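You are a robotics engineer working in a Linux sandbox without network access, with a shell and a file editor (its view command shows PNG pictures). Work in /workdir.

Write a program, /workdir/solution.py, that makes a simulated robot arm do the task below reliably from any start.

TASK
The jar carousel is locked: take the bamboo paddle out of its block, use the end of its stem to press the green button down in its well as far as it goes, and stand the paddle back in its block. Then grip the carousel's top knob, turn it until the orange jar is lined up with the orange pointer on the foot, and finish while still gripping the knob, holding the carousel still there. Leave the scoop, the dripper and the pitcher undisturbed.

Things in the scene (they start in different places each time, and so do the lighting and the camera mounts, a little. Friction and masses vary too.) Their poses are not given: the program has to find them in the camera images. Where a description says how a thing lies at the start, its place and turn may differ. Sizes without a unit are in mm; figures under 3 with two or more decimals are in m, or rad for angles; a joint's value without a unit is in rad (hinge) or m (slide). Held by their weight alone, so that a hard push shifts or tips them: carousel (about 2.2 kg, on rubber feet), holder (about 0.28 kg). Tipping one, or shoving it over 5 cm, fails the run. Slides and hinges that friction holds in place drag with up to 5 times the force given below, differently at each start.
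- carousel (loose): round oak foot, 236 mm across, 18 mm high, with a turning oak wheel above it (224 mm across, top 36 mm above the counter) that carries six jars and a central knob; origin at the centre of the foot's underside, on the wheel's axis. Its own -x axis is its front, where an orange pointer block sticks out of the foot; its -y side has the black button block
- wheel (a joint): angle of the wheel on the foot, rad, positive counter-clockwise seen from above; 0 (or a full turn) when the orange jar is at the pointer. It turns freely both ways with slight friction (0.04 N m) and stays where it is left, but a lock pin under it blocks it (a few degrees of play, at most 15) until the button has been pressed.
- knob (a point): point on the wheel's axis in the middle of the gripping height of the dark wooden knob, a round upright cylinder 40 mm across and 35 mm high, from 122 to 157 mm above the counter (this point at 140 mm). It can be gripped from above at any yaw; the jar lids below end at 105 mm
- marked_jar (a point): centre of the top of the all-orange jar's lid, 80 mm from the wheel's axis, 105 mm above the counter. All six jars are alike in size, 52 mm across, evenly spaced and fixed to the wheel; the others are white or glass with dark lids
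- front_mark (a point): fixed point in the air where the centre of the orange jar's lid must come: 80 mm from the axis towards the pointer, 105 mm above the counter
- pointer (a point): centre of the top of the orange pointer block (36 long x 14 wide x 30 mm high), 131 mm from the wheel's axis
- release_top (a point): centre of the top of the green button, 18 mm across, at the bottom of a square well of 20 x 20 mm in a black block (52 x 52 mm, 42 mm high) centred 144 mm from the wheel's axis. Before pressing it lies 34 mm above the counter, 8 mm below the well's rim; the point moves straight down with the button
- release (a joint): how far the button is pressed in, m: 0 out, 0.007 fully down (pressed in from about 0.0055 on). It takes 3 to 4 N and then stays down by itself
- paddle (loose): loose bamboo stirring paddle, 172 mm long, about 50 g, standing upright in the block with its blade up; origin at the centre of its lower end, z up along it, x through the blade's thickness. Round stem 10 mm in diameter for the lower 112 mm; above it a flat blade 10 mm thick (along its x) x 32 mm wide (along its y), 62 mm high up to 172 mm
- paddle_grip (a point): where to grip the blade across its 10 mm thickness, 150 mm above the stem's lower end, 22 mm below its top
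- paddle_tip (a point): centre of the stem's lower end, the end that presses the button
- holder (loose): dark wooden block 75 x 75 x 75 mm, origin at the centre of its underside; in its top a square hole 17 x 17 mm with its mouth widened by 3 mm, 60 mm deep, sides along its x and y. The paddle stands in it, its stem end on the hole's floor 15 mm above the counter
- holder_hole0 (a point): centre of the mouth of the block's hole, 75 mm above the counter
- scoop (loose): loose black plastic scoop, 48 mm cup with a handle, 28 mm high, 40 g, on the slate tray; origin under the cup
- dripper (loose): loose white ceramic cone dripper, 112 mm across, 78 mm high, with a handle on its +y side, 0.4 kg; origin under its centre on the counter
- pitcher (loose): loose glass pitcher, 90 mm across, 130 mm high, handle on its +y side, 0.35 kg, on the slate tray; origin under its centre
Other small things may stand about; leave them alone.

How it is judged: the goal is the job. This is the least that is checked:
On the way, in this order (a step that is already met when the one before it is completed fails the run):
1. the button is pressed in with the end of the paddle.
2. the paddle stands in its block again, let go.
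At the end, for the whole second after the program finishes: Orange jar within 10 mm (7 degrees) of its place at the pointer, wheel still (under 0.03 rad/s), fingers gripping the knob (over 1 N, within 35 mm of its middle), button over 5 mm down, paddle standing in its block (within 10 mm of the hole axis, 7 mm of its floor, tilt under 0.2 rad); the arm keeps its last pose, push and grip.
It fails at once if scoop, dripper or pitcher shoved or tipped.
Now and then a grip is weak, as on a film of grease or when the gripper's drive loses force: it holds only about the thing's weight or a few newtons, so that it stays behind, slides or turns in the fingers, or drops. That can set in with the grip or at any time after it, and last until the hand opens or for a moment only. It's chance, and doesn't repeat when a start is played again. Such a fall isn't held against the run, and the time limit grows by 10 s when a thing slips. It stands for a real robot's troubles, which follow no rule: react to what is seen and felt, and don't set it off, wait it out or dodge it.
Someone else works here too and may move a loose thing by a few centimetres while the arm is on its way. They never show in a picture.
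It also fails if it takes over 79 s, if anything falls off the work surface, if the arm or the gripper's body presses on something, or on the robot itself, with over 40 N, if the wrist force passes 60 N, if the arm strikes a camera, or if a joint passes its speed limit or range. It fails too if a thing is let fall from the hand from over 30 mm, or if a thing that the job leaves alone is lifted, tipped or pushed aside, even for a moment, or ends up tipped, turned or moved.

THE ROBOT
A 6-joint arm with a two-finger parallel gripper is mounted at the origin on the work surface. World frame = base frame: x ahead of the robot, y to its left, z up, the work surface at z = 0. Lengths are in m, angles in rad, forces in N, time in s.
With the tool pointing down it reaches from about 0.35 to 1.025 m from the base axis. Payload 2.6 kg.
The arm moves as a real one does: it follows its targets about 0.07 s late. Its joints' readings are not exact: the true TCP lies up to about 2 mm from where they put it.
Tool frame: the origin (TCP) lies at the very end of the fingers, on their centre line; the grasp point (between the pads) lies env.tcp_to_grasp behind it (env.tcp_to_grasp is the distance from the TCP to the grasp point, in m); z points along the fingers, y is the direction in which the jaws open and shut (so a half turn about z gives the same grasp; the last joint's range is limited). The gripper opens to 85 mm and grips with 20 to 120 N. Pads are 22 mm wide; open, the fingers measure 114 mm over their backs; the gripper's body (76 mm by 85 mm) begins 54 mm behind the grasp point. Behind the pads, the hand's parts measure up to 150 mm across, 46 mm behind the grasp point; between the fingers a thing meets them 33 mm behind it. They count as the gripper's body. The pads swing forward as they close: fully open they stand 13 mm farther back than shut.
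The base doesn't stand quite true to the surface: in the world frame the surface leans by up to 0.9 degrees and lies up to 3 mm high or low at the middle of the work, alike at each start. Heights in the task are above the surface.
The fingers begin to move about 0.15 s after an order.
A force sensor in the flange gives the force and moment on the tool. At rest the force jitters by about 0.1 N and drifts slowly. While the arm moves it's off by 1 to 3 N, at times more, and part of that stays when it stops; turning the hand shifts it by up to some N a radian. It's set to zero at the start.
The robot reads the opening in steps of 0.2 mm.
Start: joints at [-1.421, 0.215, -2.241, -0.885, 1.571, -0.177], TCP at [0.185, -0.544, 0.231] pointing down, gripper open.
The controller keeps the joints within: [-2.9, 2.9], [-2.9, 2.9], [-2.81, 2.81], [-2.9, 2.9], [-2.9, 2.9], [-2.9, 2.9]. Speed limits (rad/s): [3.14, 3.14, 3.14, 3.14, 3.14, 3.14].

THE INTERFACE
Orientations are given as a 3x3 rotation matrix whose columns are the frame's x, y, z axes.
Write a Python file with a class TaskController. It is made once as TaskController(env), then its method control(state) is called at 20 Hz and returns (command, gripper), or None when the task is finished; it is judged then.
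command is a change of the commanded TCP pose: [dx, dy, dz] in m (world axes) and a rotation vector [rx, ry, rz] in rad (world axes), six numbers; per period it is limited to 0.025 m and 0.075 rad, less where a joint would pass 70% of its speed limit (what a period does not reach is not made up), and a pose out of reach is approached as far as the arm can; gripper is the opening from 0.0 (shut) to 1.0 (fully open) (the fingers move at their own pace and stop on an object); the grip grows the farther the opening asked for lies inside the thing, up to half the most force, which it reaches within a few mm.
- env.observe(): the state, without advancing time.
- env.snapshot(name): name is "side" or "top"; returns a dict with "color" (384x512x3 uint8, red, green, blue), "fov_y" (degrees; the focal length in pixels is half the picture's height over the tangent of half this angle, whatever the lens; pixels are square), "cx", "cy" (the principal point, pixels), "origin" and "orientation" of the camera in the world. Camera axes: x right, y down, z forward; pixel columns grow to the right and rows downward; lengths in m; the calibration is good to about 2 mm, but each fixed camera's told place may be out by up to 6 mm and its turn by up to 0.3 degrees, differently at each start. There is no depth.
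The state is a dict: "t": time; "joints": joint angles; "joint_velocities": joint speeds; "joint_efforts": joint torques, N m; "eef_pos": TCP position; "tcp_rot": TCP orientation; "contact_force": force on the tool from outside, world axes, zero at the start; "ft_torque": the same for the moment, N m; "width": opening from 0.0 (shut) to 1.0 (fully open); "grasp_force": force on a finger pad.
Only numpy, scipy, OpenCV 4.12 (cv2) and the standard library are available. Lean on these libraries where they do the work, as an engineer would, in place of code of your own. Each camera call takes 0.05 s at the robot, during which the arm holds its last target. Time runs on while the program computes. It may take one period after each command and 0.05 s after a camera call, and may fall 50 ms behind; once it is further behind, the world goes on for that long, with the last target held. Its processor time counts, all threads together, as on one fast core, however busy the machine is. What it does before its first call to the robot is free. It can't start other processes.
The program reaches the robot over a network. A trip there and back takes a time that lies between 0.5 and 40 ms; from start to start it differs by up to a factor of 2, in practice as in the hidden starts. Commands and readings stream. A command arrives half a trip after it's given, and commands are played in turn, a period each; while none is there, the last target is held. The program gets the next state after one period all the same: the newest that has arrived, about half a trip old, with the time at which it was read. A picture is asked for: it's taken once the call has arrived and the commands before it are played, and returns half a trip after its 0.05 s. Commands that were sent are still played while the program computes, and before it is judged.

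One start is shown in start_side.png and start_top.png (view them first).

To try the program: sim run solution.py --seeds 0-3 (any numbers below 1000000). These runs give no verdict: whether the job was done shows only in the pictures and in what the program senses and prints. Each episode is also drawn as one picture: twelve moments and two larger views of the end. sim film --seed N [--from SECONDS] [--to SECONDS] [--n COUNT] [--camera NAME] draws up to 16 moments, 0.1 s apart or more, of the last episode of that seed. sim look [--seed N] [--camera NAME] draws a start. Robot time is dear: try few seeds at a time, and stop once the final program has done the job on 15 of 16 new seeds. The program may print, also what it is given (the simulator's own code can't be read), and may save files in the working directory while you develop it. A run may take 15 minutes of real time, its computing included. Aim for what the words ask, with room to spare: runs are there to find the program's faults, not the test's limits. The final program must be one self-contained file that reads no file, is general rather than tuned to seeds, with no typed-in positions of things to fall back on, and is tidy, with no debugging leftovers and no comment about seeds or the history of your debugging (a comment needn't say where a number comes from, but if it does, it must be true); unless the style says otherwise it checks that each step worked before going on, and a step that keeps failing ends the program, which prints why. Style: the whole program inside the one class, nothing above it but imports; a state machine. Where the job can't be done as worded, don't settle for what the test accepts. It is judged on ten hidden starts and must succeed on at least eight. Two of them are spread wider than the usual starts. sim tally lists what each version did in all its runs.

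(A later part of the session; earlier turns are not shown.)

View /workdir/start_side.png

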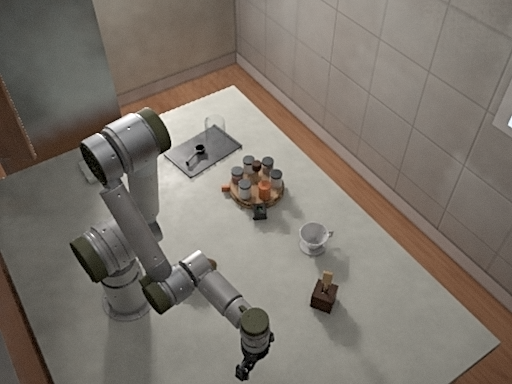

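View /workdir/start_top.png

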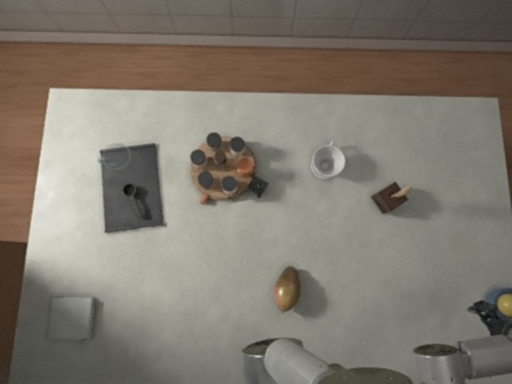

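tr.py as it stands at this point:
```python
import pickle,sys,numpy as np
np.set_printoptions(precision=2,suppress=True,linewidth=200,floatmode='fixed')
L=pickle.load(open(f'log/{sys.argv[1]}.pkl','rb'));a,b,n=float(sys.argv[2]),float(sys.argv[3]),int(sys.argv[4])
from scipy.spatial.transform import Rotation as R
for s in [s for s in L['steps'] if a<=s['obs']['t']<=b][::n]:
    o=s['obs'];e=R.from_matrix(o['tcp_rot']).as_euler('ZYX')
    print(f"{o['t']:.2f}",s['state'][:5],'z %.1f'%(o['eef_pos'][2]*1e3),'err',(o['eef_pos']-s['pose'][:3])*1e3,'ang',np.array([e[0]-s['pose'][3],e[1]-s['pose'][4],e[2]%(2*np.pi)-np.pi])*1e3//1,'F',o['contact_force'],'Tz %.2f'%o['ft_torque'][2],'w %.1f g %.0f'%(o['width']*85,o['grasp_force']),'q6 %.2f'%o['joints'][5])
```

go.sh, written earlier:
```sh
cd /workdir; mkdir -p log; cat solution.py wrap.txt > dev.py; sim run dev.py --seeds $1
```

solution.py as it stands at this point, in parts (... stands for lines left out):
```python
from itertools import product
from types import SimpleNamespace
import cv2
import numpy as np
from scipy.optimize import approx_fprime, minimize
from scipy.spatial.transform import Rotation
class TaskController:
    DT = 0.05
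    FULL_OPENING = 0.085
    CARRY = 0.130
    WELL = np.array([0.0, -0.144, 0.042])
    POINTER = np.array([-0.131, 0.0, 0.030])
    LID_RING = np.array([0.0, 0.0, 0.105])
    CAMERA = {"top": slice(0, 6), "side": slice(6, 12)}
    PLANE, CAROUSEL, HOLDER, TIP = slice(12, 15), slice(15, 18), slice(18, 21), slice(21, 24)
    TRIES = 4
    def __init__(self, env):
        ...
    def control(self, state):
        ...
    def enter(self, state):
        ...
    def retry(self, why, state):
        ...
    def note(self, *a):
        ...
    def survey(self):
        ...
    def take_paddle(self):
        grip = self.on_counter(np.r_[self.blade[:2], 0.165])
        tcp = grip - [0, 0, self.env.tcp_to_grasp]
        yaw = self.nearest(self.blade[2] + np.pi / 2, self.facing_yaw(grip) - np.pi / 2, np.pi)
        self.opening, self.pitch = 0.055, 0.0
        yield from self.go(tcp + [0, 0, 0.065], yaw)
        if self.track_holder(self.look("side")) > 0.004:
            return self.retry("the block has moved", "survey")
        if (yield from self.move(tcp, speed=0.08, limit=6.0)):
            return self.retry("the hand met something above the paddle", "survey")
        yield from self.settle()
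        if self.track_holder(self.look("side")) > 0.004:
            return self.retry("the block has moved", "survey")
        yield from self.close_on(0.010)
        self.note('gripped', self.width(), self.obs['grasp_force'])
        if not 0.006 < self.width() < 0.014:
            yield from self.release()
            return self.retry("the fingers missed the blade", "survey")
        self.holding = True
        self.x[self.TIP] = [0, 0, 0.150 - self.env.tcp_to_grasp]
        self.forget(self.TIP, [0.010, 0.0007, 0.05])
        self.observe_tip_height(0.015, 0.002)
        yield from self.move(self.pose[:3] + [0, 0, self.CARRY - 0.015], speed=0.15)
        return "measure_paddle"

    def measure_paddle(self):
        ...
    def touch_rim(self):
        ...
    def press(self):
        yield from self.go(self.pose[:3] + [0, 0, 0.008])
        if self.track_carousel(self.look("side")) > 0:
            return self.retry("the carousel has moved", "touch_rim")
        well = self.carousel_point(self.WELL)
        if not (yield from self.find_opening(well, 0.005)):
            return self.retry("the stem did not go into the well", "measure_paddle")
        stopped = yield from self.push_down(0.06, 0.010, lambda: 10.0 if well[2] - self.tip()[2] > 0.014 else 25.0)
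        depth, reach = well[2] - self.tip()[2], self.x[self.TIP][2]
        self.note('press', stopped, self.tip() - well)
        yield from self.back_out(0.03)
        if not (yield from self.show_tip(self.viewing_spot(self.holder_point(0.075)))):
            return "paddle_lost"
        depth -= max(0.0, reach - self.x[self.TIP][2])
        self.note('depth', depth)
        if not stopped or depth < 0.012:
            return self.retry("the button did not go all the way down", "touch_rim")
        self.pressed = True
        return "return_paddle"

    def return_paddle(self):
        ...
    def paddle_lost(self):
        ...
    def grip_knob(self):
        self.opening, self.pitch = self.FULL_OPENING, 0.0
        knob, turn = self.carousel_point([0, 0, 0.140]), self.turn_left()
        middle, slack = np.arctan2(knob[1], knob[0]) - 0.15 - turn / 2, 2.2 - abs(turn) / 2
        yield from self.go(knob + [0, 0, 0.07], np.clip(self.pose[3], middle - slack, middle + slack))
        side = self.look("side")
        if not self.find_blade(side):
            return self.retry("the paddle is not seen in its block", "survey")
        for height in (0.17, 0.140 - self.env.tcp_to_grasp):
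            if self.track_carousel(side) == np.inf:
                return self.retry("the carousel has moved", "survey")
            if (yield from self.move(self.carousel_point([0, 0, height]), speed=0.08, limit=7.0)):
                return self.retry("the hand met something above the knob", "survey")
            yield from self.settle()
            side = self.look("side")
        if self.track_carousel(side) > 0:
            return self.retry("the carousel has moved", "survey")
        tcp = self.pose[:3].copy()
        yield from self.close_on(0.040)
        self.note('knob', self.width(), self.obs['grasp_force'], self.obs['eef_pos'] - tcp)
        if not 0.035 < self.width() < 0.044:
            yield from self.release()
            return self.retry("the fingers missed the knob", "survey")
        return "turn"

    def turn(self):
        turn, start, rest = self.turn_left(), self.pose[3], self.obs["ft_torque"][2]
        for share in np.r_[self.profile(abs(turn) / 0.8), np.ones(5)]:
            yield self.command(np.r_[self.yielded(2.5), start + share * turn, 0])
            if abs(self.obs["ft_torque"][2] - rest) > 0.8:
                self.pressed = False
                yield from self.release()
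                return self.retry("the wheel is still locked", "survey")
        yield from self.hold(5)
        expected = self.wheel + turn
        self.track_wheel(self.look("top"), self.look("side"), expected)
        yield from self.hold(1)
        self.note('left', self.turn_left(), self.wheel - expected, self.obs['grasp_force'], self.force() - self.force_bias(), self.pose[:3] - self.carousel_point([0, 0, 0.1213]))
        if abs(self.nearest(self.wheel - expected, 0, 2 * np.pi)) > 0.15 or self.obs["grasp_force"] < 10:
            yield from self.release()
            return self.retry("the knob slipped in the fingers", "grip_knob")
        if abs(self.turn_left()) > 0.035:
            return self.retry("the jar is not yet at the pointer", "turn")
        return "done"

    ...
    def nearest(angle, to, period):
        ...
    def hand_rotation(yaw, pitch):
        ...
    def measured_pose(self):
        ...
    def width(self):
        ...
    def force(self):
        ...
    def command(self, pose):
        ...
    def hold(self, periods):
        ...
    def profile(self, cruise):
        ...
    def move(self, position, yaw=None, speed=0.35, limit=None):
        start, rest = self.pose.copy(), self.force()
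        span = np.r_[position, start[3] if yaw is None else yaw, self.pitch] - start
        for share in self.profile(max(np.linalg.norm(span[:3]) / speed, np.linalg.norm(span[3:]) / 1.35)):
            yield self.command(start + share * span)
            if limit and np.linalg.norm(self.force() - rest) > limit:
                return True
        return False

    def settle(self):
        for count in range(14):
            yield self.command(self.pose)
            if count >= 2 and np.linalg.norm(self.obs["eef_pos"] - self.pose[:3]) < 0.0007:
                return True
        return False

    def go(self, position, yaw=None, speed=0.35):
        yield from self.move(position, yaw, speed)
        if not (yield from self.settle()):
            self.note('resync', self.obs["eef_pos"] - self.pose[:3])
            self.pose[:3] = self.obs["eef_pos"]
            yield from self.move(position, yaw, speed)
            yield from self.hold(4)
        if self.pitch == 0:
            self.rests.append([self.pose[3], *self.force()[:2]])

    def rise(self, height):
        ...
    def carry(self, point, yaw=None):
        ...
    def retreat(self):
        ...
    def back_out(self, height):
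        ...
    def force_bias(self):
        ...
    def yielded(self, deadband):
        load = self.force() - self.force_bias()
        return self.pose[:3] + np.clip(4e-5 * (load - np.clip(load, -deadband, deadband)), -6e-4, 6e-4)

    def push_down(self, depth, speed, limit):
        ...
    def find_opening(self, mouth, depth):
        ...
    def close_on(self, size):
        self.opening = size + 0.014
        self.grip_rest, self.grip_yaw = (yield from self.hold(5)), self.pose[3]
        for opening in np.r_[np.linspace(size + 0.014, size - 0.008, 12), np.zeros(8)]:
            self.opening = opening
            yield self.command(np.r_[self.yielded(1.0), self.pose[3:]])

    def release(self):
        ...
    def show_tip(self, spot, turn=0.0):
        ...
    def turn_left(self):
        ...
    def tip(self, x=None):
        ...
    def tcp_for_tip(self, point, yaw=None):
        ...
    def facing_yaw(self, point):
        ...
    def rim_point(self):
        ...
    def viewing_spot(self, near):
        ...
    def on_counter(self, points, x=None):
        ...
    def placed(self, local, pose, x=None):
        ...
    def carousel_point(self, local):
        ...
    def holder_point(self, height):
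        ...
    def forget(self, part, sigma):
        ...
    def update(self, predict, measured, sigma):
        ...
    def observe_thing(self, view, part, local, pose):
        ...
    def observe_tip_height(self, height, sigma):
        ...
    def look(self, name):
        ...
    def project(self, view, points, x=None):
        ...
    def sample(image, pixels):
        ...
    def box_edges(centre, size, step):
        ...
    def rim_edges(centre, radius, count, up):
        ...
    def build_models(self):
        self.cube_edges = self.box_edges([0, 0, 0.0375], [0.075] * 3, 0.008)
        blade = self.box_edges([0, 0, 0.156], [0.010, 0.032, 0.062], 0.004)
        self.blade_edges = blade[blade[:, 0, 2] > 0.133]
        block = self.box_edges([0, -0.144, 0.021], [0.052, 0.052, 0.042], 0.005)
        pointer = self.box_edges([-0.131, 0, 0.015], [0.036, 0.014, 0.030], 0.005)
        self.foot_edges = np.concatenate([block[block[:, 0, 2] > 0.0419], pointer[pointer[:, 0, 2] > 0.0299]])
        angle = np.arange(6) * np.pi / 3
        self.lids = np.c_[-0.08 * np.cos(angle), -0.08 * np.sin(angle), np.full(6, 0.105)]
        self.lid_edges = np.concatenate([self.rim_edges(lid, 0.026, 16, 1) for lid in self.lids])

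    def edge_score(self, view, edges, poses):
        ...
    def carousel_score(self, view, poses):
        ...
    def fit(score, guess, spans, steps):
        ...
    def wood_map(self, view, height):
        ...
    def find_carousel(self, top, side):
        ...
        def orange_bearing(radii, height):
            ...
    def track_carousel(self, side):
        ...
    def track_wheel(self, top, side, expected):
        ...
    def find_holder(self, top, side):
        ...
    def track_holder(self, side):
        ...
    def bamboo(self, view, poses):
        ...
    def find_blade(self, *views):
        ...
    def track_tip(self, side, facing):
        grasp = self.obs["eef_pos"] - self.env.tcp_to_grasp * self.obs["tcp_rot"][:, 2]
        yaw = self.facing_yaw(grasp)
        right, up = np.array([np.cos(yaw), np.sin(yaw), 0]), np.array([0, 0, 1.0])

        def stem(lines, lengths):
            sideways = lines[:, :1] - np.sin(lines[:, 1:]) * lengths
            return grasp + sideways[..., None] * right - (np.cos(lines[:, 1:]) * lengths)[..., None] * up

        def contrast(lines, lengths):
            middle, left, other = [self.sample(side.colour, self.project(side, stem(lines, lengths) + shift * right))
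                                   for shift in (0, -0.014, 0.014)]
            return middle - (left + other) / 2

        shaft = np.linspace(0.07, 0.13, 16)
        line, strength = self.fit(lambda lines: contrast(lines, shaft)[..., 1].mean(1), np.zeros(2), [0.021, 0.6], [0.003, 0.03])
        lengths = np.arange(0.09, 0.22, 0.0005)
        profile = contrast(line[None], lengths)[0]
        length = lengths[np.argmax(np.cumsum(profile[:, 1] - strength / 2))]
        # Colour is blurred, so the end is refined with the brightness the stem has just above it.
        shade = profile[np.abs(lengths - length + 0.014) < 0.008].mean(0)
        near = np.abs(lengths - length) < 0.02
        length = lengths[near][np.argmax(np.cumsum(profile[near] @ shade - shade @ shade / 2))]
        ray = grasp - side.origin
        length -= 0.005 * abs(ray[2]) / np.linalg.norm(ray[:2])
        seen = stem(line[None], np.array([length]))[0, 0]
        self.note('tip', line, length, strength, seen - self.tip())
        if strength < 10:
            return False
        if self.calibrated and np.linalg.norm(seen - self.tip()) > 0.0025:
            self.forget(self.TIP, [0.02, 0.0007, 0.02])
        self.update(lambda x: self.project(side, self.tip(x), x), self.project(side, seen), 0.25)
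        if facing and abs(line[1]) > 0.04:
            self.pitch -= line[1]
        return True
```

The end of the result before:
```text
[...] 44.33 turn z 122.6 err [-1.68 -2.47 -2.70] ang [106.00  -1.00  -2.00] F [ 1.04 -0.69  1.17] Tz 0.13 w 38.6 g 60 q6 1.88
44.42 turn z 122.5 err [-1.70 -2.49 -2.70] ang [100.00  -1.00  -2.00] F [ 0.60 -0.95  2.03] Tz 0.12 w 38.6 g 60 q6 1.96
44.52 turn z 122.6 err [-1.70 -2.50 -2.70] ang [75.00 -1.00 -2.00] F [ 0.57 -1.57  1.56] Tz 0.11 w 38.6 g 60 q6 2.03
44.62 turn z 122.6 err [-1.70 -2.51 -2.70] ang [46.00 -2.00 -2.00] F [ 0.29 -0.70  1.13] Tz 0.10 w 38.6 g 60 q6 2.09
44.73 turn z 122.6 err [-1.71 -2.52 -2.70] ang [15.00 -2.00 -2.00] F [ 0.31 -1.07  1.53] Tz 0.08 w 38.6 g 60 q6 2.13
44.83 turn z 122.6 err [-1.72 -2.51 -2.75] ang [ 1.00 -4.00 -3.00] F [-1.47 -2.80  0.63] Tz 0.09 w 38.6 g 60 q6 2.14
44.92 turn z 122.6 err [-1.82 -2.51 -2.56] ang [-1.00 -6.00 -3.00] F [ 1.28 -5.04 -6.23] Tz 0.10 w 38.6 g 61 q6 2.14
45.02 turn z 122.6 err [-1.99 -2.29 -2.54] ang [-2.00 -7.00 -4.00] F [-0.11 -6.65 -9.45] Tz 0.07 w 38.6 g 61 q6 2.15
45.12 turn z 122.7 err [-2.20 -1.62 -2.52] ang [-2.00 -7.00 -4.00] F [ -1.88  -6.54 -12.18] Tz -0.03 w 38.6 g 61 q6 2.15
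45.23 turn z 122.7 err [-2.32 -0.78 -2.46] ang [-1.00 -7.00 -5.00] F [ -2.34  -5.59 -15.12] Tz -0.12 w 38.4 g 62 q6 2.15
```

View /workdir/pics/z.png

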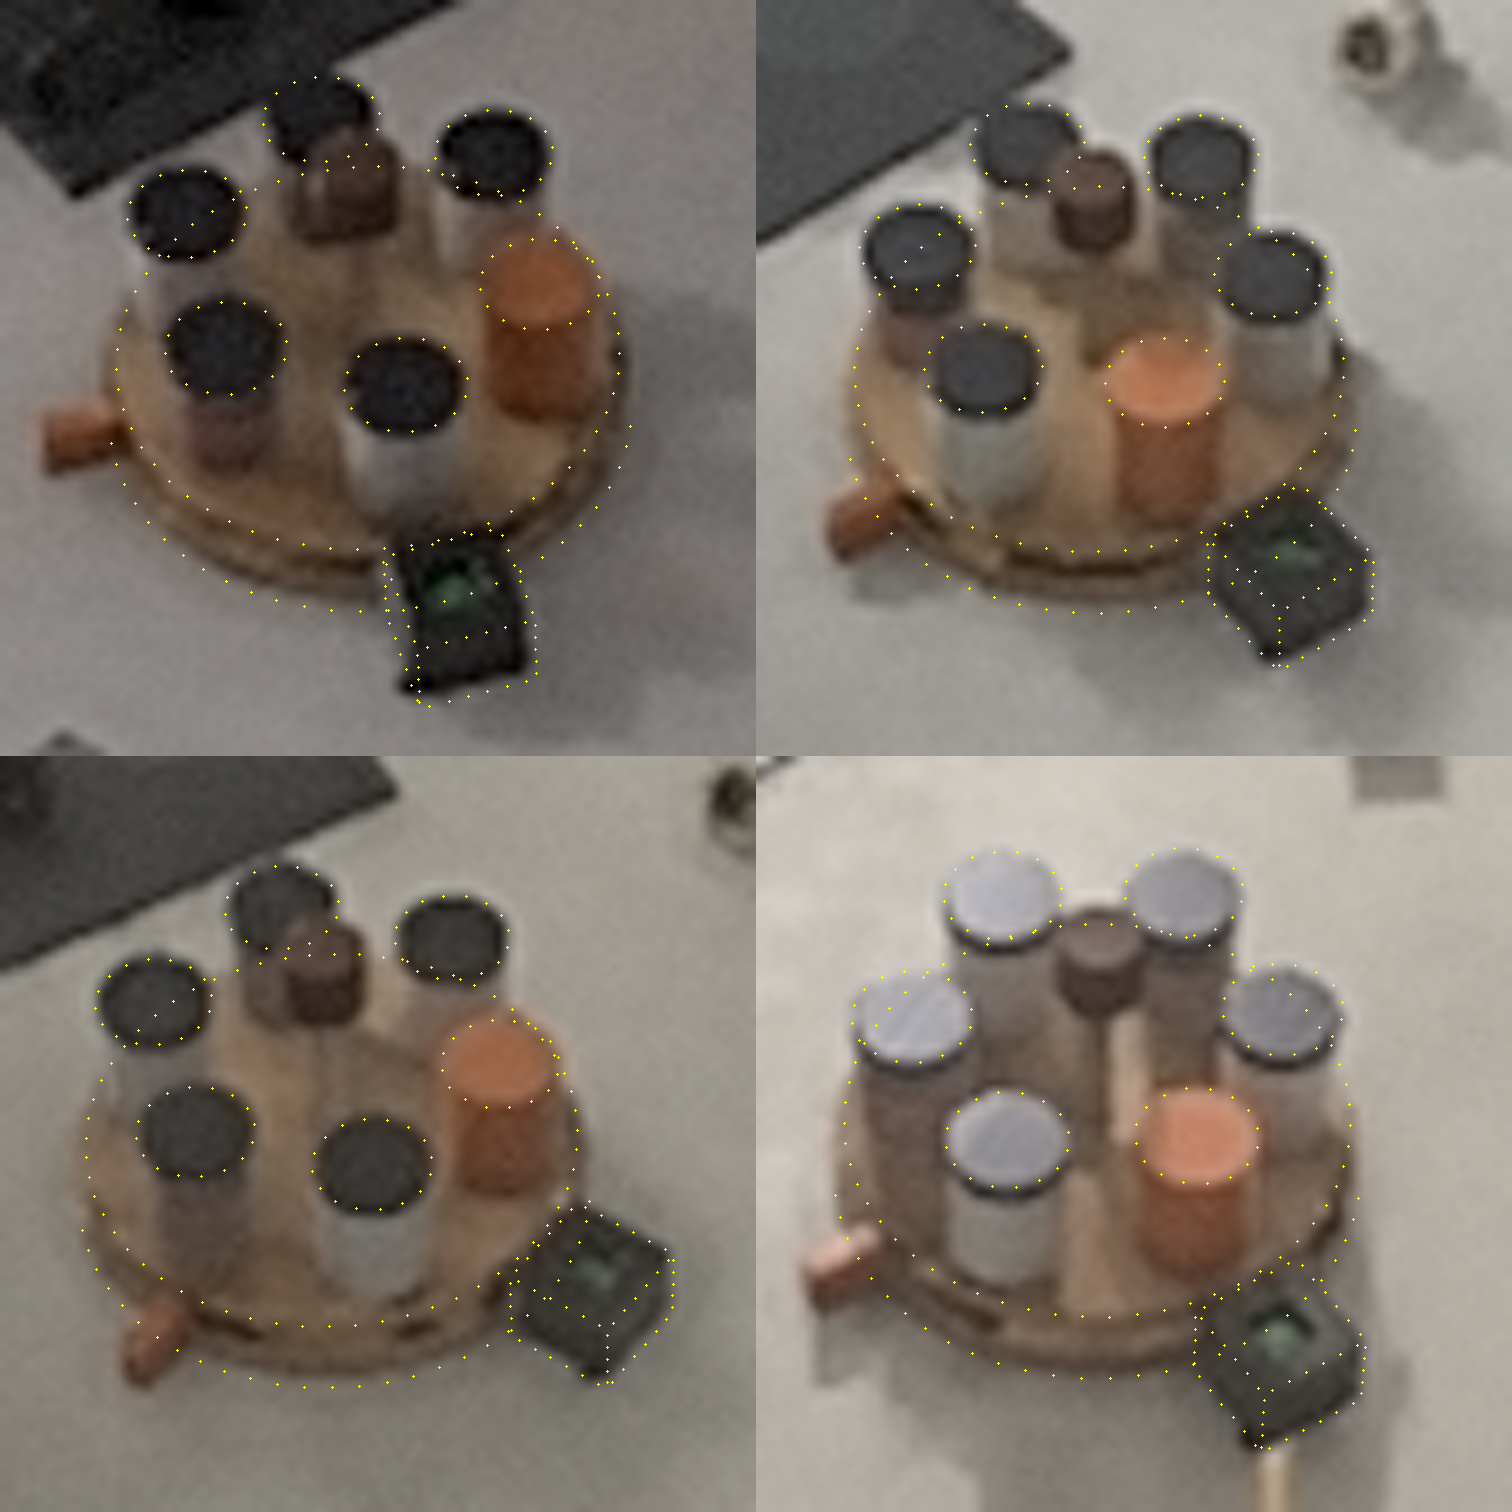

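```bash
cd /workdir; cat > replay.py <<'E'
import pickle,numpy as np,sys
from solution import TaskController as T
from scipy.spatial.transform import Rotation as Ro
np.set_printoptions(precision=1,suppress=True,linewidth=200)
PR={'379305':(-3.59,3.05),'339652':(-.72,3.05),'372027':(-.83,5.18),'352055':(-.17,.4),'378616':(.46,1.69)}
LL={k:pickle.load(open(f'log/{k}.pkl','rb')) for k in PR}
def run(key,mod):
    L=LL[key];S=L['shots'];st=L['steps'];cur={}
    class E:
        tcp_to_grasp=.0187
        observe=staticmethod(lambda:S[0]['obs']); snapshot=staticmethod(lambda n:cur['s']['shot'])
    c=T(E);mod(c)
    def look(i): cur['s']=S[i];c.obs=S[i]['obs'];return c.look(S[i]['name'])
    top,side=look(0),look(1);c.backdrop=side;c.find_carousel(top,side);c.find_holder(top,side)
    c.obs=[s for s in st if s['opening']==0][7]['obs'];c.x[c.TIP]=[0,0,.1313];c.forget(c.TIP,[.01,.0007,.05]);c.observe_tip_height(.015,.002)
    for i in (4,5): c.track_tip(look(i),False)
    c.obs=[s for s in st if s['state']=='press'][0]['obs'];sur=c.tip()[2]-c.rim_point()[2];c.observe_tip_height(.042,.0007)
    new=c.carousel_point(c.WELL)-c.obs['tcp_rot']@c.x[c.TIP]
    c.x=S[7]['x'];old=c.carousel_point(c.WELL)-c.obs['tcp_rot']@c.x[c.TIP]
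    return np.array(PR[key])-Ro.from_euler('z',-c.facing_yaw(old)).apply(new-old)[:2]*1e3,c.carousel_quality,sur*1e3
def model(r=.026,th=None,full=False,bs=.052,z0=0):
    def mod(c):
        E=[c.rim_edges(l,r,16,1) for l in c.lids]
        if th: E+=[c.rim_edges(l-[0,0,th],r,16,-1) for l in c.lids]
        c.lid_edges=np.concatenate(E)
        if full:
            b=c.box_edges([0,-.144,.021+z0/2],[bs,bs,.042-z0],.005);p=c.box_edges([-.131,0,.015],[.036,.014,.03],.005)
            c.foot_edges=np.concatenate([b,p[(p[:,0,2]>.0299)]])
    return mod
if __name__=='__main__':
  for kw in [{},dict(th=.006),dict(th=.008),dict(th=.010),dict(th=.012),dict(th=.008,r=.025),dict(th=.008,full=True),dict(th=.008,full=True,z0=.003),dict(th=.008,full=True,bs=.05,r=.025),dict(th=.01,full=True,bs=.05,r=.025,z0=.002)]:
    R=[run(k,model(**kw)) for k in PR];e=np.array([r[0] for r in R])
    print(kw,'right',e[:,0],'away',e[:,1],'q %.3f'%np.mean([r[1] for r in R]),np.array([r[2] for r in R]))
E
OMP_NUM_THREADS=1 python replay.py
```

```text
{} right [-3.6 -0.7 -0.8 -0.2  0.5] away [3.  3.  5.2 0.4 1.7] q 2.581 [4.3 1.3 1.8 0.6 0.9]
{'th': 0.006} right [-3.1 -0.6 -0.7 -0.2 -0. ] away [ 2.3  2.7  4.8 -0.9  1.7] q 2.471 [ 3.8  1.1  1.7 -0.1  1.5]
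{'th': 0.008} right [-3.6 -0.7 -0.2 -0.2  0.3] away [ 2.   2.6  4.6 -0.5  1.2] q 2.438 [3.6 0.9 1.5 0.2 1. ]
{'th': 0.01} right [-3.  -0.7 -0.5  0.3  0.9] away [1.8 2.2 4.8 0.8 0.8] q 2.410 [3.6 0.8 1.3 0.9 0.5]
{'th': 0.012} right [-3.  -0.5 -0.4 -0.2  0.6] away [1.5 1.8 4.5 0.3 0.5] q 2.381 [3.3 0.3 1.2 0.9 0.2]
{'th': 0.008, 'r': 0.025} right [-3.1 -0.3 -0.7 -0.7  0.6] away [ 2.1  2.5  4.9 -1.1  0.7] q 2.468 [ 3.5  0.6  1.4 -0.1  0.1]
{'th': 0.008, 'full': True} right [-1.5 -0.5 -0.7  0.1  0.6] away [ 1.8  2.4  4.5 -0.   1.5] q 2.553 [3.2 0.8 1.5 0.4 1. ]
{'th': 0.008, 'full': True, 'z0': 0.003} right [-1.5 -0.4 -0.5  0.3  0.6] away [2.2 3.  5.  0.3 1.6] q 2.568 [3.2 1.1 1.8 0.6 1.1]
{'th': 0.008, 'full': True, 'bs': 0.05, 'r': 0.025} right [-2.  -0.6 -1.  -0.2  0.3] away [ 1.9  2.4  4.4 -0.3  1. ] q 2.582 [3.  0.5 1.4 0.2 0.4]
{'th': 0.01, 'full': True, 'bs': 0.05, 'r': 0.025, 'z0': 0.002} right [-2.2 -0.7 -0.8  0.1  0.8] away [1.5 2.2 4.1 1.4 1. ] q 2.562 [3.  0.4 1.1 1.4 0.4]
```

```bash
cd /workdir; cat > ed.py <<'E'
s=open('solution.py').read()
def rep(a,b,new):
    global s
    i=s.index(a);j=s.index(b,i);s=s[:i]+new+s[j:]
def sub(a,b):
    global s
    assert a in s,a
    s=s.replace(a,b)
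sub("np.concatenate([block[block[:, 0, 2] > 0.0419], pointer","np.concatenate([block, pointer")
sub("[0.052, 0.052, 0.042], 0.005)","[0.052, 0.052, 0.042], 0.007)")
sub("np.concatenate([self.rim_edges(lid, 0.026, 16, 1) for lid in self.lids])","np.concatenate([self.rim_edges(lid - [0, 0, down], 0.0255, 14, up)\n                                         for lid in self.lids for down, up in ((0, 1), (0.009, -1))])")
sub("length -= 0.005 * abs(ray[2]) / np.linalg.norm(ray[:2])","length -= 0.003 * abs(ray[2]) / np.linalg.norm(ray[:2])")
sub("< 0.0007:\n                return True\n        return False","< 0.001:\n                return")
sub("        if not (yield from self.settle()):\n","        yield from self.settle()\n        if np.linalg.norm(self.obs[\"eef_pos\"] - self.pose[:3]) > 0.005:\n")
sub("            yield from self.hold(4)\n        if self.pitch","            yield from self.settle()\n        if self.pitch")
sub('''        return self.pose[:3] + np.clip(4e-5 * (load - np.clip(load, -deadband, deadband)), -6e-4, 6e-4)''','''        give = np.clip(4e-5 * (load - np.clip(load, -deadband, deadband)), -6e-4, 6e-4)
        return self.pose[:3] + give + 0.12 * (self.obs["eef_pos"] - self.pose[:3])''')
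sub("(yield from self.hold(5)), self.pose[3]\n","(yield from self.hold(8)), self.pose[3]\n        self.note('sync', self.obs['eef_pos'] - self.pose[:3])\n        self.pose[:3] = self.obs[\"eef_pos\"]\n")
sub('''        yield from self.hold(5)
        expected''','''        for _ in range(2):
            yield self.command(np.r_[self.obs["eef_pos"], self.pose[3:]])
            yield from self.hold(3)
        expected''')
sub('''        depth -= max(0.0, reach - self.x[self.TIP][2])
        self.note('depth', depth)
        if not stopped or depth < 0.012:''','''        slid = reach - self.x[self.TIP][2]
        self.note('depth', depth, slid)
        if not stopped or depth < 0.0125 or depth - slid < 0.009:''')
open('solution.py','w').write(s)
w=open('wrap.txt').read()
w=w.replace("        r = super().control(st)\n","""        r = super().control(st)
        if r is None and s.state == 'done':
            s.extra = getattr(s, 'extra', 0) + 1
            if s.extra < 22: r = s.command(s.pose)
            else: print('end load', s.force() - s.force_bias(), 'grip', st['grasp_force'])
""")
open('wrap.txt','w').write(w)
E
python ed.py; rm PROBE; cat > kin.py <<'E'
import pickle,glob,numpy as np
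from scipy.optimize import least_squares
O=[s['obs'] for f in glob.glob('log/*.pkl') for s in pickle.load(open(f,'rb'))['steps'][::10]]
Q=np.array([o['joints'] for o in O]);P=np.array([o['eef_pos'] for o in O])
print(Q.min(0),Q.max(0))
def fk(p,Q):
    a2,a3,d4,d5,d1,d6=p
    t2=Q[:,1];t3=t2-Q[:,2];t4=t3+Q[:,3]
    r=a2*np.sin(t2)+a3*np.sin(t3)+d5*np.sin(t4)+d6*np.sin(t4+np.pi/2);z=d1+a2*np.cos(t2)+a3*np.cos(t3)+d5*np.cos(t4)+d6*np.cos(t4+np.pi/2)
    return np.c_[r*np.cos(Q[:,0])-d4*np.sin(Q[:,0]),r*np.sin(Q[:,0])+d4*np.cos(Q[:,0]),z]
r=least_squares(lambda p:(fk(p,Q)-P).ravel(),[.4,.4,.1,.25,.3,.3]);print(r.x,np.abs(r.fun).max(),r.fun.std())
E
python kin.py; bash go.sh 11-16 | grep -v -E "drawn|-> |track|holder|blade|carousel \[" 
```

```text
[-1.42142605 -0.09981284 -2.60444986 -1.33810515  1.56651551 -1.12219321] [ 0.13773683  0.62483041 -1.79311988 -0.65342388  1.57870103  2.20943109]
[0.44384934 0.37402931 0.10156815 0.2344406  0.32524075 0.2380605 ] 0.0018457238202440884 0.00017622070473639705
seed 11: ran (38.24 s, 0.46 s of it while the program computed)
  peaks (forces smoothed over 0.04 s; joint_speed as a share of its limit): {'wrist_N': 16.63, 'joint_speed': 0.42}
  printed:
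    4.8 sync [ 0.0001 -0.001   0.0009]
    5.8 gripped 0.01 0.9784
    9.1 tip [-0.0029  0.0069] 0.1563 15.3722 [-0.0038  0.0017 -0.0054]
    11.0 tip [ 0.0013 -0.0058] 0.1513 15.0505 [-0.0006  0.0005 -0.0002]
    14.4 rim True [ 0.0005 -0.0004  0.003 ]
    18.2 press True [ 0.0013 -0.0006 -0.0147]
    20.9 tip [ 0.0031 -0.0118] 0.1509 15.5716 [ 0.0016 -0.0014  0.0027]
    20.9 depth 0.0147 0.0027
    26.3 insert True [ 0.0004 -0.0008  0.0027]
    32.3 sync [ 0.0002 -0.0003  0.0001]
    33.3 knob 0.0386 59.9554 [0.0008 0.0005 0.0008]
    35.6 wheel [-0.0004  0.0002  0.0012 -0.0066] 3.6411 [52.  0.  1. -0. -1.  1.]
    35.9 left 0.0078 -0.0066 60.1927 [5.7248 5.2105 0.2649] [0.0016 0.0004 0.0008]
    end load [5.7494 4.7849 0.3049] grip 60.19279181957245
    log 348717 plane [ 0.0005 -0.0001  0.0038] cams [ 0.0019  0.0004  0.0001  0.0031 -0.0009  0.0001 -0.0018  0.0005 -0.0002 -0.0003 -0.0026 -0.0008]
seed 12: ran (37.61 s, 0.27 s of it while the program computed)
  peaks (forces smoothed over 0.04 s; joint_speed as a share of its limit): {'wrist_N': 15.38, 'joint_speed': 0.56}
  printed:
    4.7 sync [ 0.0001 -0.001   0.0009]
    5.7 gripped 0.0093 58.3147
    8.2 tip [-0.0047  0.0051] 0.1504 17.4519 [-0.0044  0.0035  0.0005]
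    9.9 tip [ 0.0041 -0.002 ] 0.1439 21.8409 [ 0.0038 -0.0028  0.007 ]
    13.2 rim True [ 0.0008 -0.0003  0.0011]
    16.9 press True [ 0.0011 -0.0004 -0.0148]
    19.8 tip [0.0058 0.0008] 0.149 21.7013 [ 0.0013 -0.0009  0.0009]
    19.8 depth 0.0148 -0.0002
    25.3 insert True [ 0.001  -0.0014  0.    ]
    31.2 sync [ 0.0002 -0.0002  0.0002]
    32.2 knob 0.0386 59.5298 [0.0008 0.0011 0.001 ]
    35.0 wheel [-0.0013 -0.0006  0.0028  0.0001] 3.8753 [62. -1. -0.  0.  0.  0.]
    35.2 left 0.0027 0.0001 59.9739 [5.1906 5.7555 0.9147] [0.0022 0.0017 0.0011]
    end load [4.9942 5.6833 0.7336] grip 59.97502863407135
    log 360026 plane [-0.0004  0.0002  0.0009] cams [ 0.0006  0.0025 -0.0022  0.0005 -0.0041  0.0012 -0.0011  0.0036  0.0027  0.0003 -0.0023 -0.0007]
seed 13: ran (50.54 s, 0.5 s of it while the program computed)
  peaks (forces smoothed over 0.04 s; joint_speed as a share of its limit): {'wrist_N': 31.53, 'joint_speed': 0.46}; upsets: ['carousel was moved 32 mm at 11.8 s']
  printed:
    5.3 sync [ 0.0001 -0.001   0.0009]
    6.3 gripped 0.0093 58.2921
    8.5 tip [0.0001 0.0081] 0.1486 18.5402 [-0.001   0.0008  0.0024]
    10.3 tip [0.0058 0.0034] 0.1431 16.692 [ 0.0052 -0.0045  0.0078]
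    14.0 rim True [ 0.0007 -0.0004 -0.0038]
    14.6 s: the carousel has moved; going to touch_rim
    17.6 rim True [ 0.0004 -0.0003  0.0056]
    21.5 press True [ 0.0059 -0.0021 -0.0124]
    24.0 tip [0.0061 0.007 ] 0.1487 17.9753 [ 0.0004 -0.0001 -0.0008]
    24.0 depth 0.0124 0.0001
    24.0 s: the button did not go all the way down; going to touch_rim
    27.7 rim True [ 0.0004 -0.0005  0.0029]
    31.6 press True [ 0.0058 -0.0021 -0.0133]
    34.2 tip [0.0063 0.0095] 0.1483 18.1077 [0.0003 0.0001 0.0005]
    34.2 depth 0.0133 -0.0
    39.3 insert True [ 0.0018 -0.0006  0.    ]
    44.7 sync [ 0.0002 -0.0001  0.0001]
    45.7 knob 0.0386 59.6602 [-0.0003 -0.0014  0.0004]
    47.9 wheel [ 0.0004  0.0001  0.0001 -0.0047] 4.0291 [33. -0. -1. -1.  0. -0.]
    48.2 left 0.0049 -0.0047 61.0867 [4.1205 3.2315 2.0979] [-0.0012 -0.0017  0.0004]
    end load [3.9101 3.6284 2.6066] grip 61.08603894710541
    log 376762 plane [-0.0005 -0.0091 -0.0052] cams [-0.0025  0.0022  0.0011 -0.0041 -0.0029  0.0008  0.0006  0.0019 -0.0007  0.0026  0.0002 -0.    ]
seed 14: ran (38.45 s, 0.44 s of it while the program computed)
  peaks (forces smoothed over 0.04 s; joint_speed as a share of its limit): {'wrist_N': 12.05, 'joint_speed': 0.55}
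  printed:
    5.4 sync [ 0.0001 -0.0009  0.0009]
    6.4 gripped 0.0093 58.3195
    9.0 tip [-0.0052  0.0126] 0.1515 16.016 [-0.0056  0.0045 -0.0005]
    10.8 tip [0.0048 0.0118] 0.147 17.4376 [ 0.0024 -0.0016  0.0041]
    13.8 rim True [ 0.0015 -0.0005 -0.0001]
    17.7 press True [ 0.0013 -0.0002 -0.0148]
    20.5 tip [0.0052 0.0032] 0.1481 15.6949 [ 0.0011 -0.0007  0.002 ]
    20.5 depth 0.0148 0.0001
    25.8 insert True [ 0.0004 -0.0004  0.0006]
    31.3 sync [ 0.0002 -0.0003  0.0002]
    32.3 knob 0.0386 59.7474 [0.0004 0.0012 0.0009]
    35.8 wheel [-0.0007 -0.0007  0.0063  0.0142] 3.8522 [39. -1. -0.  0. -2. -1.]
    36.1 left -0.0079 0.0142 59.9206 [6.4324 2.4538 4.3055] [0.0009 0.0018 0.0008]
    end load [6.8181 2.4849 4.2307] grip 59.920822978019714
    log 372759 plane [-0.0004  0.0034 -0.0012] cams [ 0.0013  0.0029  0.0009  0.002  -0.0048 -0.0002  0.0003  0.0011  0.0006  0.0009 -0.0011  0.0008]
seed 15: ran (39.69 s, 0.38 s of it while the program computed)
  peaks (forces smoothed over 0.04 s; joint_speed as a share of its limit): {'wrist_N': 13.25, 'joint_speed': 0.51}
  printed:
    5.1 sync [ 0.0001 -0.0011  0.0009]
    6.1 gripped 0.0093 58.3288
    8.7 tip [-0.0042  0.006 ] 0.1543 15.6135 [-0.0038  0.0035 -0.0033]
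    10.9 tip [0.0033 0.0128] 0.1503 12.8017 [-0.0001  0.0005  0.0009]
    14.3 rim True [ 0.0004 -0.0004  0.0015]
    18.2 press True [ 0.0014 -0.0004 -0.0147]
    21.3 tip [0.0044 0.0087] 0.1499 15.4901 [ 0.0003 -0.0003  0.002 ]
    21.3 depth 0.0147 -0.0003
    27.1 insert True [ 0.001  -0.001   0.0014]
    32.8 sync [ 0.0002 -0.0003  0.0002]
    33.8 knob 0.0386 59.9801 [0.0008 0.0008 0.0008]
    37.1 wheel [ 0.0008 -0.0001 -0.0029 -0.0021] 4.1976 [44. -1. -1. -2. -1. -2.]
    37.3 left -0.0008 -0.0021 59.7921 [2.8832 4.9228 3.2992] [0.     0.0009 0.0009]
    end load [2.8118 4.8973 3.0495] grip 59.79172110557556
    log 349114 plane [-0.0006  0.0029  0.0023] cams [ 0.0005  0.0019  0.0005  0.0008 -0.0032 -0.0001  0.0005  0.0018 -0.0002  0.0012 -0.0017  0.0009]
seed 16: ran (43.81 s, 0.57 s of it while the program computed)
  peaks (forces smoothed over 0.04 s; joint_speed as a share of its limit): {'wrist_N': 12.41, 'joint_speed': 0.41}; upsets: ['carousel was moved 20 mm at 12.3 s']
  printed:
    5.0 sync [ 0.0001 -0.001   0.0009]
    6.0 gripped 0.0093 58.3229
    9.0 tip [-0.0002  0.01  ] 0.1565 17.2263 [-0.0014  0.0011 -0.0055]
    11.2 tip [-0.0043 -0.0091] 0.159 17.02 [-0.0051  0.0042 -0.0077]
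    13.8 rim True [ 0.0007 -0.0002  0.0037]
    14.5 s: the carousel has moved; going to touch_rim
    18.1 rim True [ 0.0006 -0.0003  0.0002]
    21.9 press True [ 0.0014 -0.0002 -0.0148]
    25.3 tip [-0.0036 -0.0183] 0.1566 19.5332 [ 0.0013 -0.0009 -0.0008]
    25.3 depth 0.0148 0.0001
    30.7 insert True [ 0.0008 -0.0014  0.0035]
    36.7 sync [ 0.0003 -0.0003  0.0002]
    37.7 knob 0.0386 59.215 [0.0004 0.0016 0.0011]
    41.1 wheel [-0.001  -0.0025 -0.0195 -0.0415] 4.0391 [41.  1.  1. -0.  1.  0.]
    41.5 left 0.022 -0.0415 60.3166 [ 6.0003  0.3135 -1.1071] [0.0023 0.0037 0.0012]
    end load [ 6.2999  0.0505 -1.4188] grip 60.31668663024902
    log 351148 plane [0.0005 0.0077 0.005 ] cams [ 0.0024 -0.0007 -0.0002  0.0037  0.0009 -0.0012 -0.0004 -0.0008  0.0018 -0.0019 -0.0002  0.0005]
6 run
```

```bash
cd /workdir; python tr.py 348717 4.9 8 2 | cut -c1-20,75-160;python tr.py 348717 8 27 20 | cut -c1-20,75-160; python tr.py 376762 11 14.2 3 | cut -c1-160; sim tally
```

```text
4.92 take_ z 146.8 e2 -0.21  0.25] Tz -0.01 w 24.0 g 0 q6 0.41
5.03 take_ z 146.8 e4 -0.01  0.14] Tz -0.00 w 24.0 g 0 q6 0.41
5.12 take_ z 146.8 e 0.28 0.65] Tz -0.01 w 20.2 g 0 q6 0.41
5.22 take_ z 146.8 e7 -0.12  0.24] Tz -0.01 w 16.3 g 0 q6 0.41
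5.33 take_ z 146.8 e7 -0.22  0.04] Tz -0.01 w 12.3 g 0 q6 0.41
5.42 take_ z 146.9 e6 -0.68  0.58] Tz -0.00 w 9.3 g 58 q6 0.41
5.53 take_ z 146.9 e9 -0.57  0.73] Tz 0.01 w 9.3 g 58 q6 0.41
5.62 take_ z 146.9 e4 -0.43  0.87] Tz -0.01 w 9.3 g 58 q6 0.41
5.72 take_ z 146.8 e6 -0.56  0.13] Tz -0.01 w 9.8 g 3 q6 0.41
5.83 take_ z 146.8 e7 -0.56  0.13] Tz 0.00 w 10.0 g 1 q6 0.41
5.92 take_ z 146.8 e0 -0.53  0.45] Tz -0.01 w 10.0 g 1 q6 0.41
6.03 take_ z 147.3 e0.20 -0.42 -1.39] Tz -0.01 w 10.0 g 1 q6 0.41
6.12 take_ z 154.1 e0.12 -0.18 -1.19] Tz -0.00 w 9.3 g 62 q6 0.41
6.22 take_ z 167.7 e0.36 -0.54 -1.67] Tz -0.00 w 9.3 g 62 q6 0.41
6.33 take_ z 183.9 e0.91 -1.02 -0.65] Tz 0.00 w 9.3 g 62 q6 0.41
6.42 take_ z 198.3 e0.02  0.12 -1.43] Tz 0.00 w 9.3 g 62 q6 0.41
6.53 take_ z 212.7 e0.92  0.15 -1.01] Tz -0.00 w 9.3 g 62 q6 0.41
6.62 take_ z 227.1 e0.67  1.07 -1.11] Tz -0.02 w 9.3 g 62 q6 0.41
6.72 take_ z 241.4 e0.62  0.49 -0.39] Tz 0.00 w 9.3 g 62 q6 0.41
6.83 take_ z 253.0 e8  0.69 -0.03] Tz 0.01 w 9.3 g 62 q6 0.41
6.92 measu z 259.7 e8 -0.51  0.58] Tz -0.00 w 9.3 g 62 q6 0.41
7.03 measu z 262.1 e0.37 -0.04 -0.65] Tz -0.00 w 9.3 g 62 q6 0.41
7.12 measu z 263.0 e0.77 -1.78  0.48] Tz 0.00 w 9.3 g 62 q6 0.43
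7.22 measu z 261.1 e0.10 -1.27 -1.25] Tz -0.01 w 9.3 g 62 q6 0.48
7.33 measu z 261.8 e0.49 -1.84 -1.53] Tz -0.00 w 9.3 g 62 q6 0.54
7.42 measu z 262.3 e1.30 -0.40 -1.01] Tz -0.01 w 9.3 g 62 q6 0.62
7.53 measu z 262.9 e0.89 -0.17 -0.80] Tz -0.01 w 9.3 g 62 q6 0.70
7.62 measu z 263.4 e1.72 -0.28  0.04] Tz -0.00 w 9.3 g 62 q6 0.78
7.72 measu z 263.7 e0.70 -0.94 -0.65] Tz -0.01 w 9.3 g 62 q6 0.87
7.83 measu z 264.5 e0.21 -0.15 -0.08] Tz -0.01 w 9.3 g 62 q6 0.96
7.92 measu z 266.2 e2.38 -0.16  0.10] Tz -0.02 w 9.3 g 62 q6 1.06
8.03 measu z 266.0 e1.56 -0.57 -0.40] Tz -0.01 w 9.3 g 62 q6 1.16
9.03 measu z 263.4 e7  0.43  0.01] Tz -0.02 w 9.3 g 62 q6 1.60
10.09 measu z 260.3 F [ 1.36 -0.36  1.07] Tz 0.01 w 9.3 g 62 q6 0.73
11.16 touch z 262.3 1.37 0.25 0.21] Tz 0.01 w 9.3 g 62 q6 0.03
12.16 touch z 233.7 7 0.23 0.11] Tz 0.01 w 9.3 g 62 q6 0.09
13.22 touch z 190.7  0.53 -0.20] Tz 0.01 w 9.3 g 62 q6 0.09
14.22 touch z 180.0 1 0.71 0.18] Tz 0.00 w 9.3 g 62 q6 0.08
15.29 press z 185.2 78  0.02 -0.08] Tz 0.02 w 9.3 g 63 q6 0.08
16.29 press z 183.7 9 0.36 0.27] Tz 0.00 w 9.3 g 63 q6 0.09
17.29 press z 171.5 70 -0.07  0.06] Tz 0.00 w 9.3 g 63 q6 0.09
18.29 press z 162.4 31  1.26 17.09] Tz 0.01 w 9.3 g 65 q6 0.09
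19.29 press z 219.8  1.87  0.95 -0.60] Tz 0.01 w 9.3 g 62 q6 0.09
20.29 press z 265.6 55 -0.10  1.03] Tz 0.02 w 9.3 g 62 q6 -0.04
21.35 retur z 245.0 -0.18 -0.37] Tz 0.01 w 9.3 g 62 q6 -0.12
22.42 retur z 231.4 44  0.10 -0.71] Tz 0.01 w 9.3 g 62 q6 -0.13
23.42 retur z 209.2 21  0.53 -0.07] Tz 0.00 w 9.3 g 62 q6 -0.13
24.42 retur z 195.7  0.12 -0.10] Tz 0.00 w 9.3 g 62 q6 -0.13
25.42 retur z 163.4 27 -0.22 -0.22] Tz 0.01 w 9.3 g 62 q6 -0.13
26.42 retur z 148.7 0 1.34 7.81] Tz 0.02 w 9.3 g 64 q6 -0.13
11.03 touch z 232.6 err [ 9.97 -8.40  0.86] ang [ 1.00  6.00 -3.00] F [-0.52 -0.26 -0.90] Tz 0.02 w 9.3 g 58 q6 0.44
11.18 touch z 231.1 err [ 0.23 -1.76 -0.66] ang [ 0.00  3.00 -2.00] F [ 0.18 -1.56 -0.60] Tz 0.05 w 9.3 g 58 q6 0.45
11.32 touch z 231.8 err [ 0.90 -1.51  0.09] ang [-1.00  0.00 -1.00] F [ 0.60 -1.36 -0.46] Tz 0.02 w 9.3 g 58 q6 0.45
11.47 touch z 231.6 err [-0.01 -0.53  1.18] ang [-1.00  0.00 -1.00] F [ 0.05 -1.73 -0.28] Tz 0.03 w 9.3 g 58 q6 0.45
11.69 touch z 233.0 err [-2.70  2.24 13.83] ang [ 0.00 -6.00  2.00] F [-0.33 -2.27  0.27] Tz 0.03 w 9.3 g 58 q6 0.45
11.84 touch z 221.2 err [-4.28  5.46 20.96] ang [ 0.00 -8.00  3.00] F [ 0.39 -1.09  0.02] Tz 0.03 w 9.3 g 58 q6 0.45
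11.99 touch z 200.6 err [-2.74  4.77 11.63] ang [ 0.00 -3.00  1.00] F [ 1.83 -2.24 -1.23] Tz 0.02 w 9.3 g 58 q6 0.44
12.14 touch z 188.5 err [-0.62  2.39  0.78] ang [ 1.00  1.00 -1.00] F [ 0.50 -2.01 -0.69] Tz 0.03 w 9.3 g 58 q6 0.44
12.29 touch z 188.4 err [0.26 1.16 0.68] ang [ 0.00 -1.00  0.00] F [ 1.00 -1.30  0.40] Tz 0.02 w 9.3 g 58 q6 0.44
12.44 touch z 188.3 err [0.11 0.38 0.57] ang [ 0.00 -1.00  0.00] F [ 0.52 -1.53 -0.09] Tz 0.01 w 9.3 g 58 q6 0.44
12.59 touch z 188.2 err [ 0.06 -0.01  2.60] ang [-1.00 -1.00  0.00] F [ 0.50 -1.60 -0.29] Tz 0.03 w 9.3 g 58 q6 0.44
12.74 touch z 186.7 err [ 0.85 -0.39  3.15] ang [-1.00 -2.00  0.00] F [ 0.47 -1.41 -0.32] Tz 0.03 w 9.3 g 58 q6 0.44
12.89 touch z 184.3 err [ 0.97 -0.46  2.91] ang [-1.00 -2.00  0.00] F [ 0.71 -1.34  0.30] Tz 0.03 w 9.3 g 58 q6 0.44
13.04 touch z 181.7 err [ 0.44 -0.30  2.34] ang [-1.00 -1.00  0.00] F [ 0.27 -1.56  0.38] Tz 0.03 w 9.3 g 58 q6 0.44
13.19 touch z 179.4 err [ 0.29 -0.26  2.20] ang [-1.00 -1.00  0.00] F [ 0.07 -2.27  0.22] Tz 0.04 w 9.3 g 58 q6 0.44
13.34 touch z 177.3 err [ 0.21 -0.24  2.14] ang [-1.00 -1.00  0.00] F [ 0.75 -1.55  0.36] Tz 0.01 w 9.3 g 58 q6 0.44
13.49 touch z 175.1 err [ 0.18 -0.24  2.11] ang [-1.00 -1.00  0.00] F [ 0.48 -1.71  0.25] Tz 0.02 w 9.3 g 58 q6 0.44
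13.64 touch z 173.0 err [ 0.16 -0.23  2.10] ang [-1.00 -1.00  0.00] F [ 0.58 -1.74 -0.28] Tz 0.02 w 9.3 g 58 q6 0.44
13.79 touch z 170.9 err [ 0.16 -0.22  2.10] ang [-1.00 -1.00  0.00] F [ 0.59 -1.58 -0.11] Tz 0.02 w 9.3 g 58 q6 0.44
13.94 touch z 168.8 err [ 0.16 -0.23  2.10] ang [-1.00 -1.00  0.00] F [ 0.24 -2.01  0.21] Tz 0.03 w 9.3 g 58 q6 0.44
14.09 press z 167.8 err [ 0.99 -0.47 -2.26] ang [-1.00 -3.00  1.00] F [-1.48 -1.35  8.14] Tz 0.03 w 9.3 g 59 q6 0.44
version 1, cap.py: 12 runs, on seeds 0-11; peak wrist force 0 N, highest fall 0 mm, largest shift of a thing to be left alone 0 mm
version 2, dev.py: 1 runs, on seeds 0; peak wrist force 27 N, highest fall 0 mm, largest shift of a thing to be left alone 0 mm
version 3, dev.py: 6 runs, on seeds 1-6; peak wrist force 30 N, highest fall 0 mm, largest shift of a thing to be left alone 0 mm
version 4, dev.py: 5 runs, on seeds 6-10; peak wrist force 21 N, highest fall 0 mm, largest shift of a thing to be left alone 0 mm
version 5, dev.py: 6 runs, on seeds 11-16; peak wrist force 32 N, highest fall 0 mm, largest shift of a thing to be left alone 0 mm
The program as it stands hasn't run.
```

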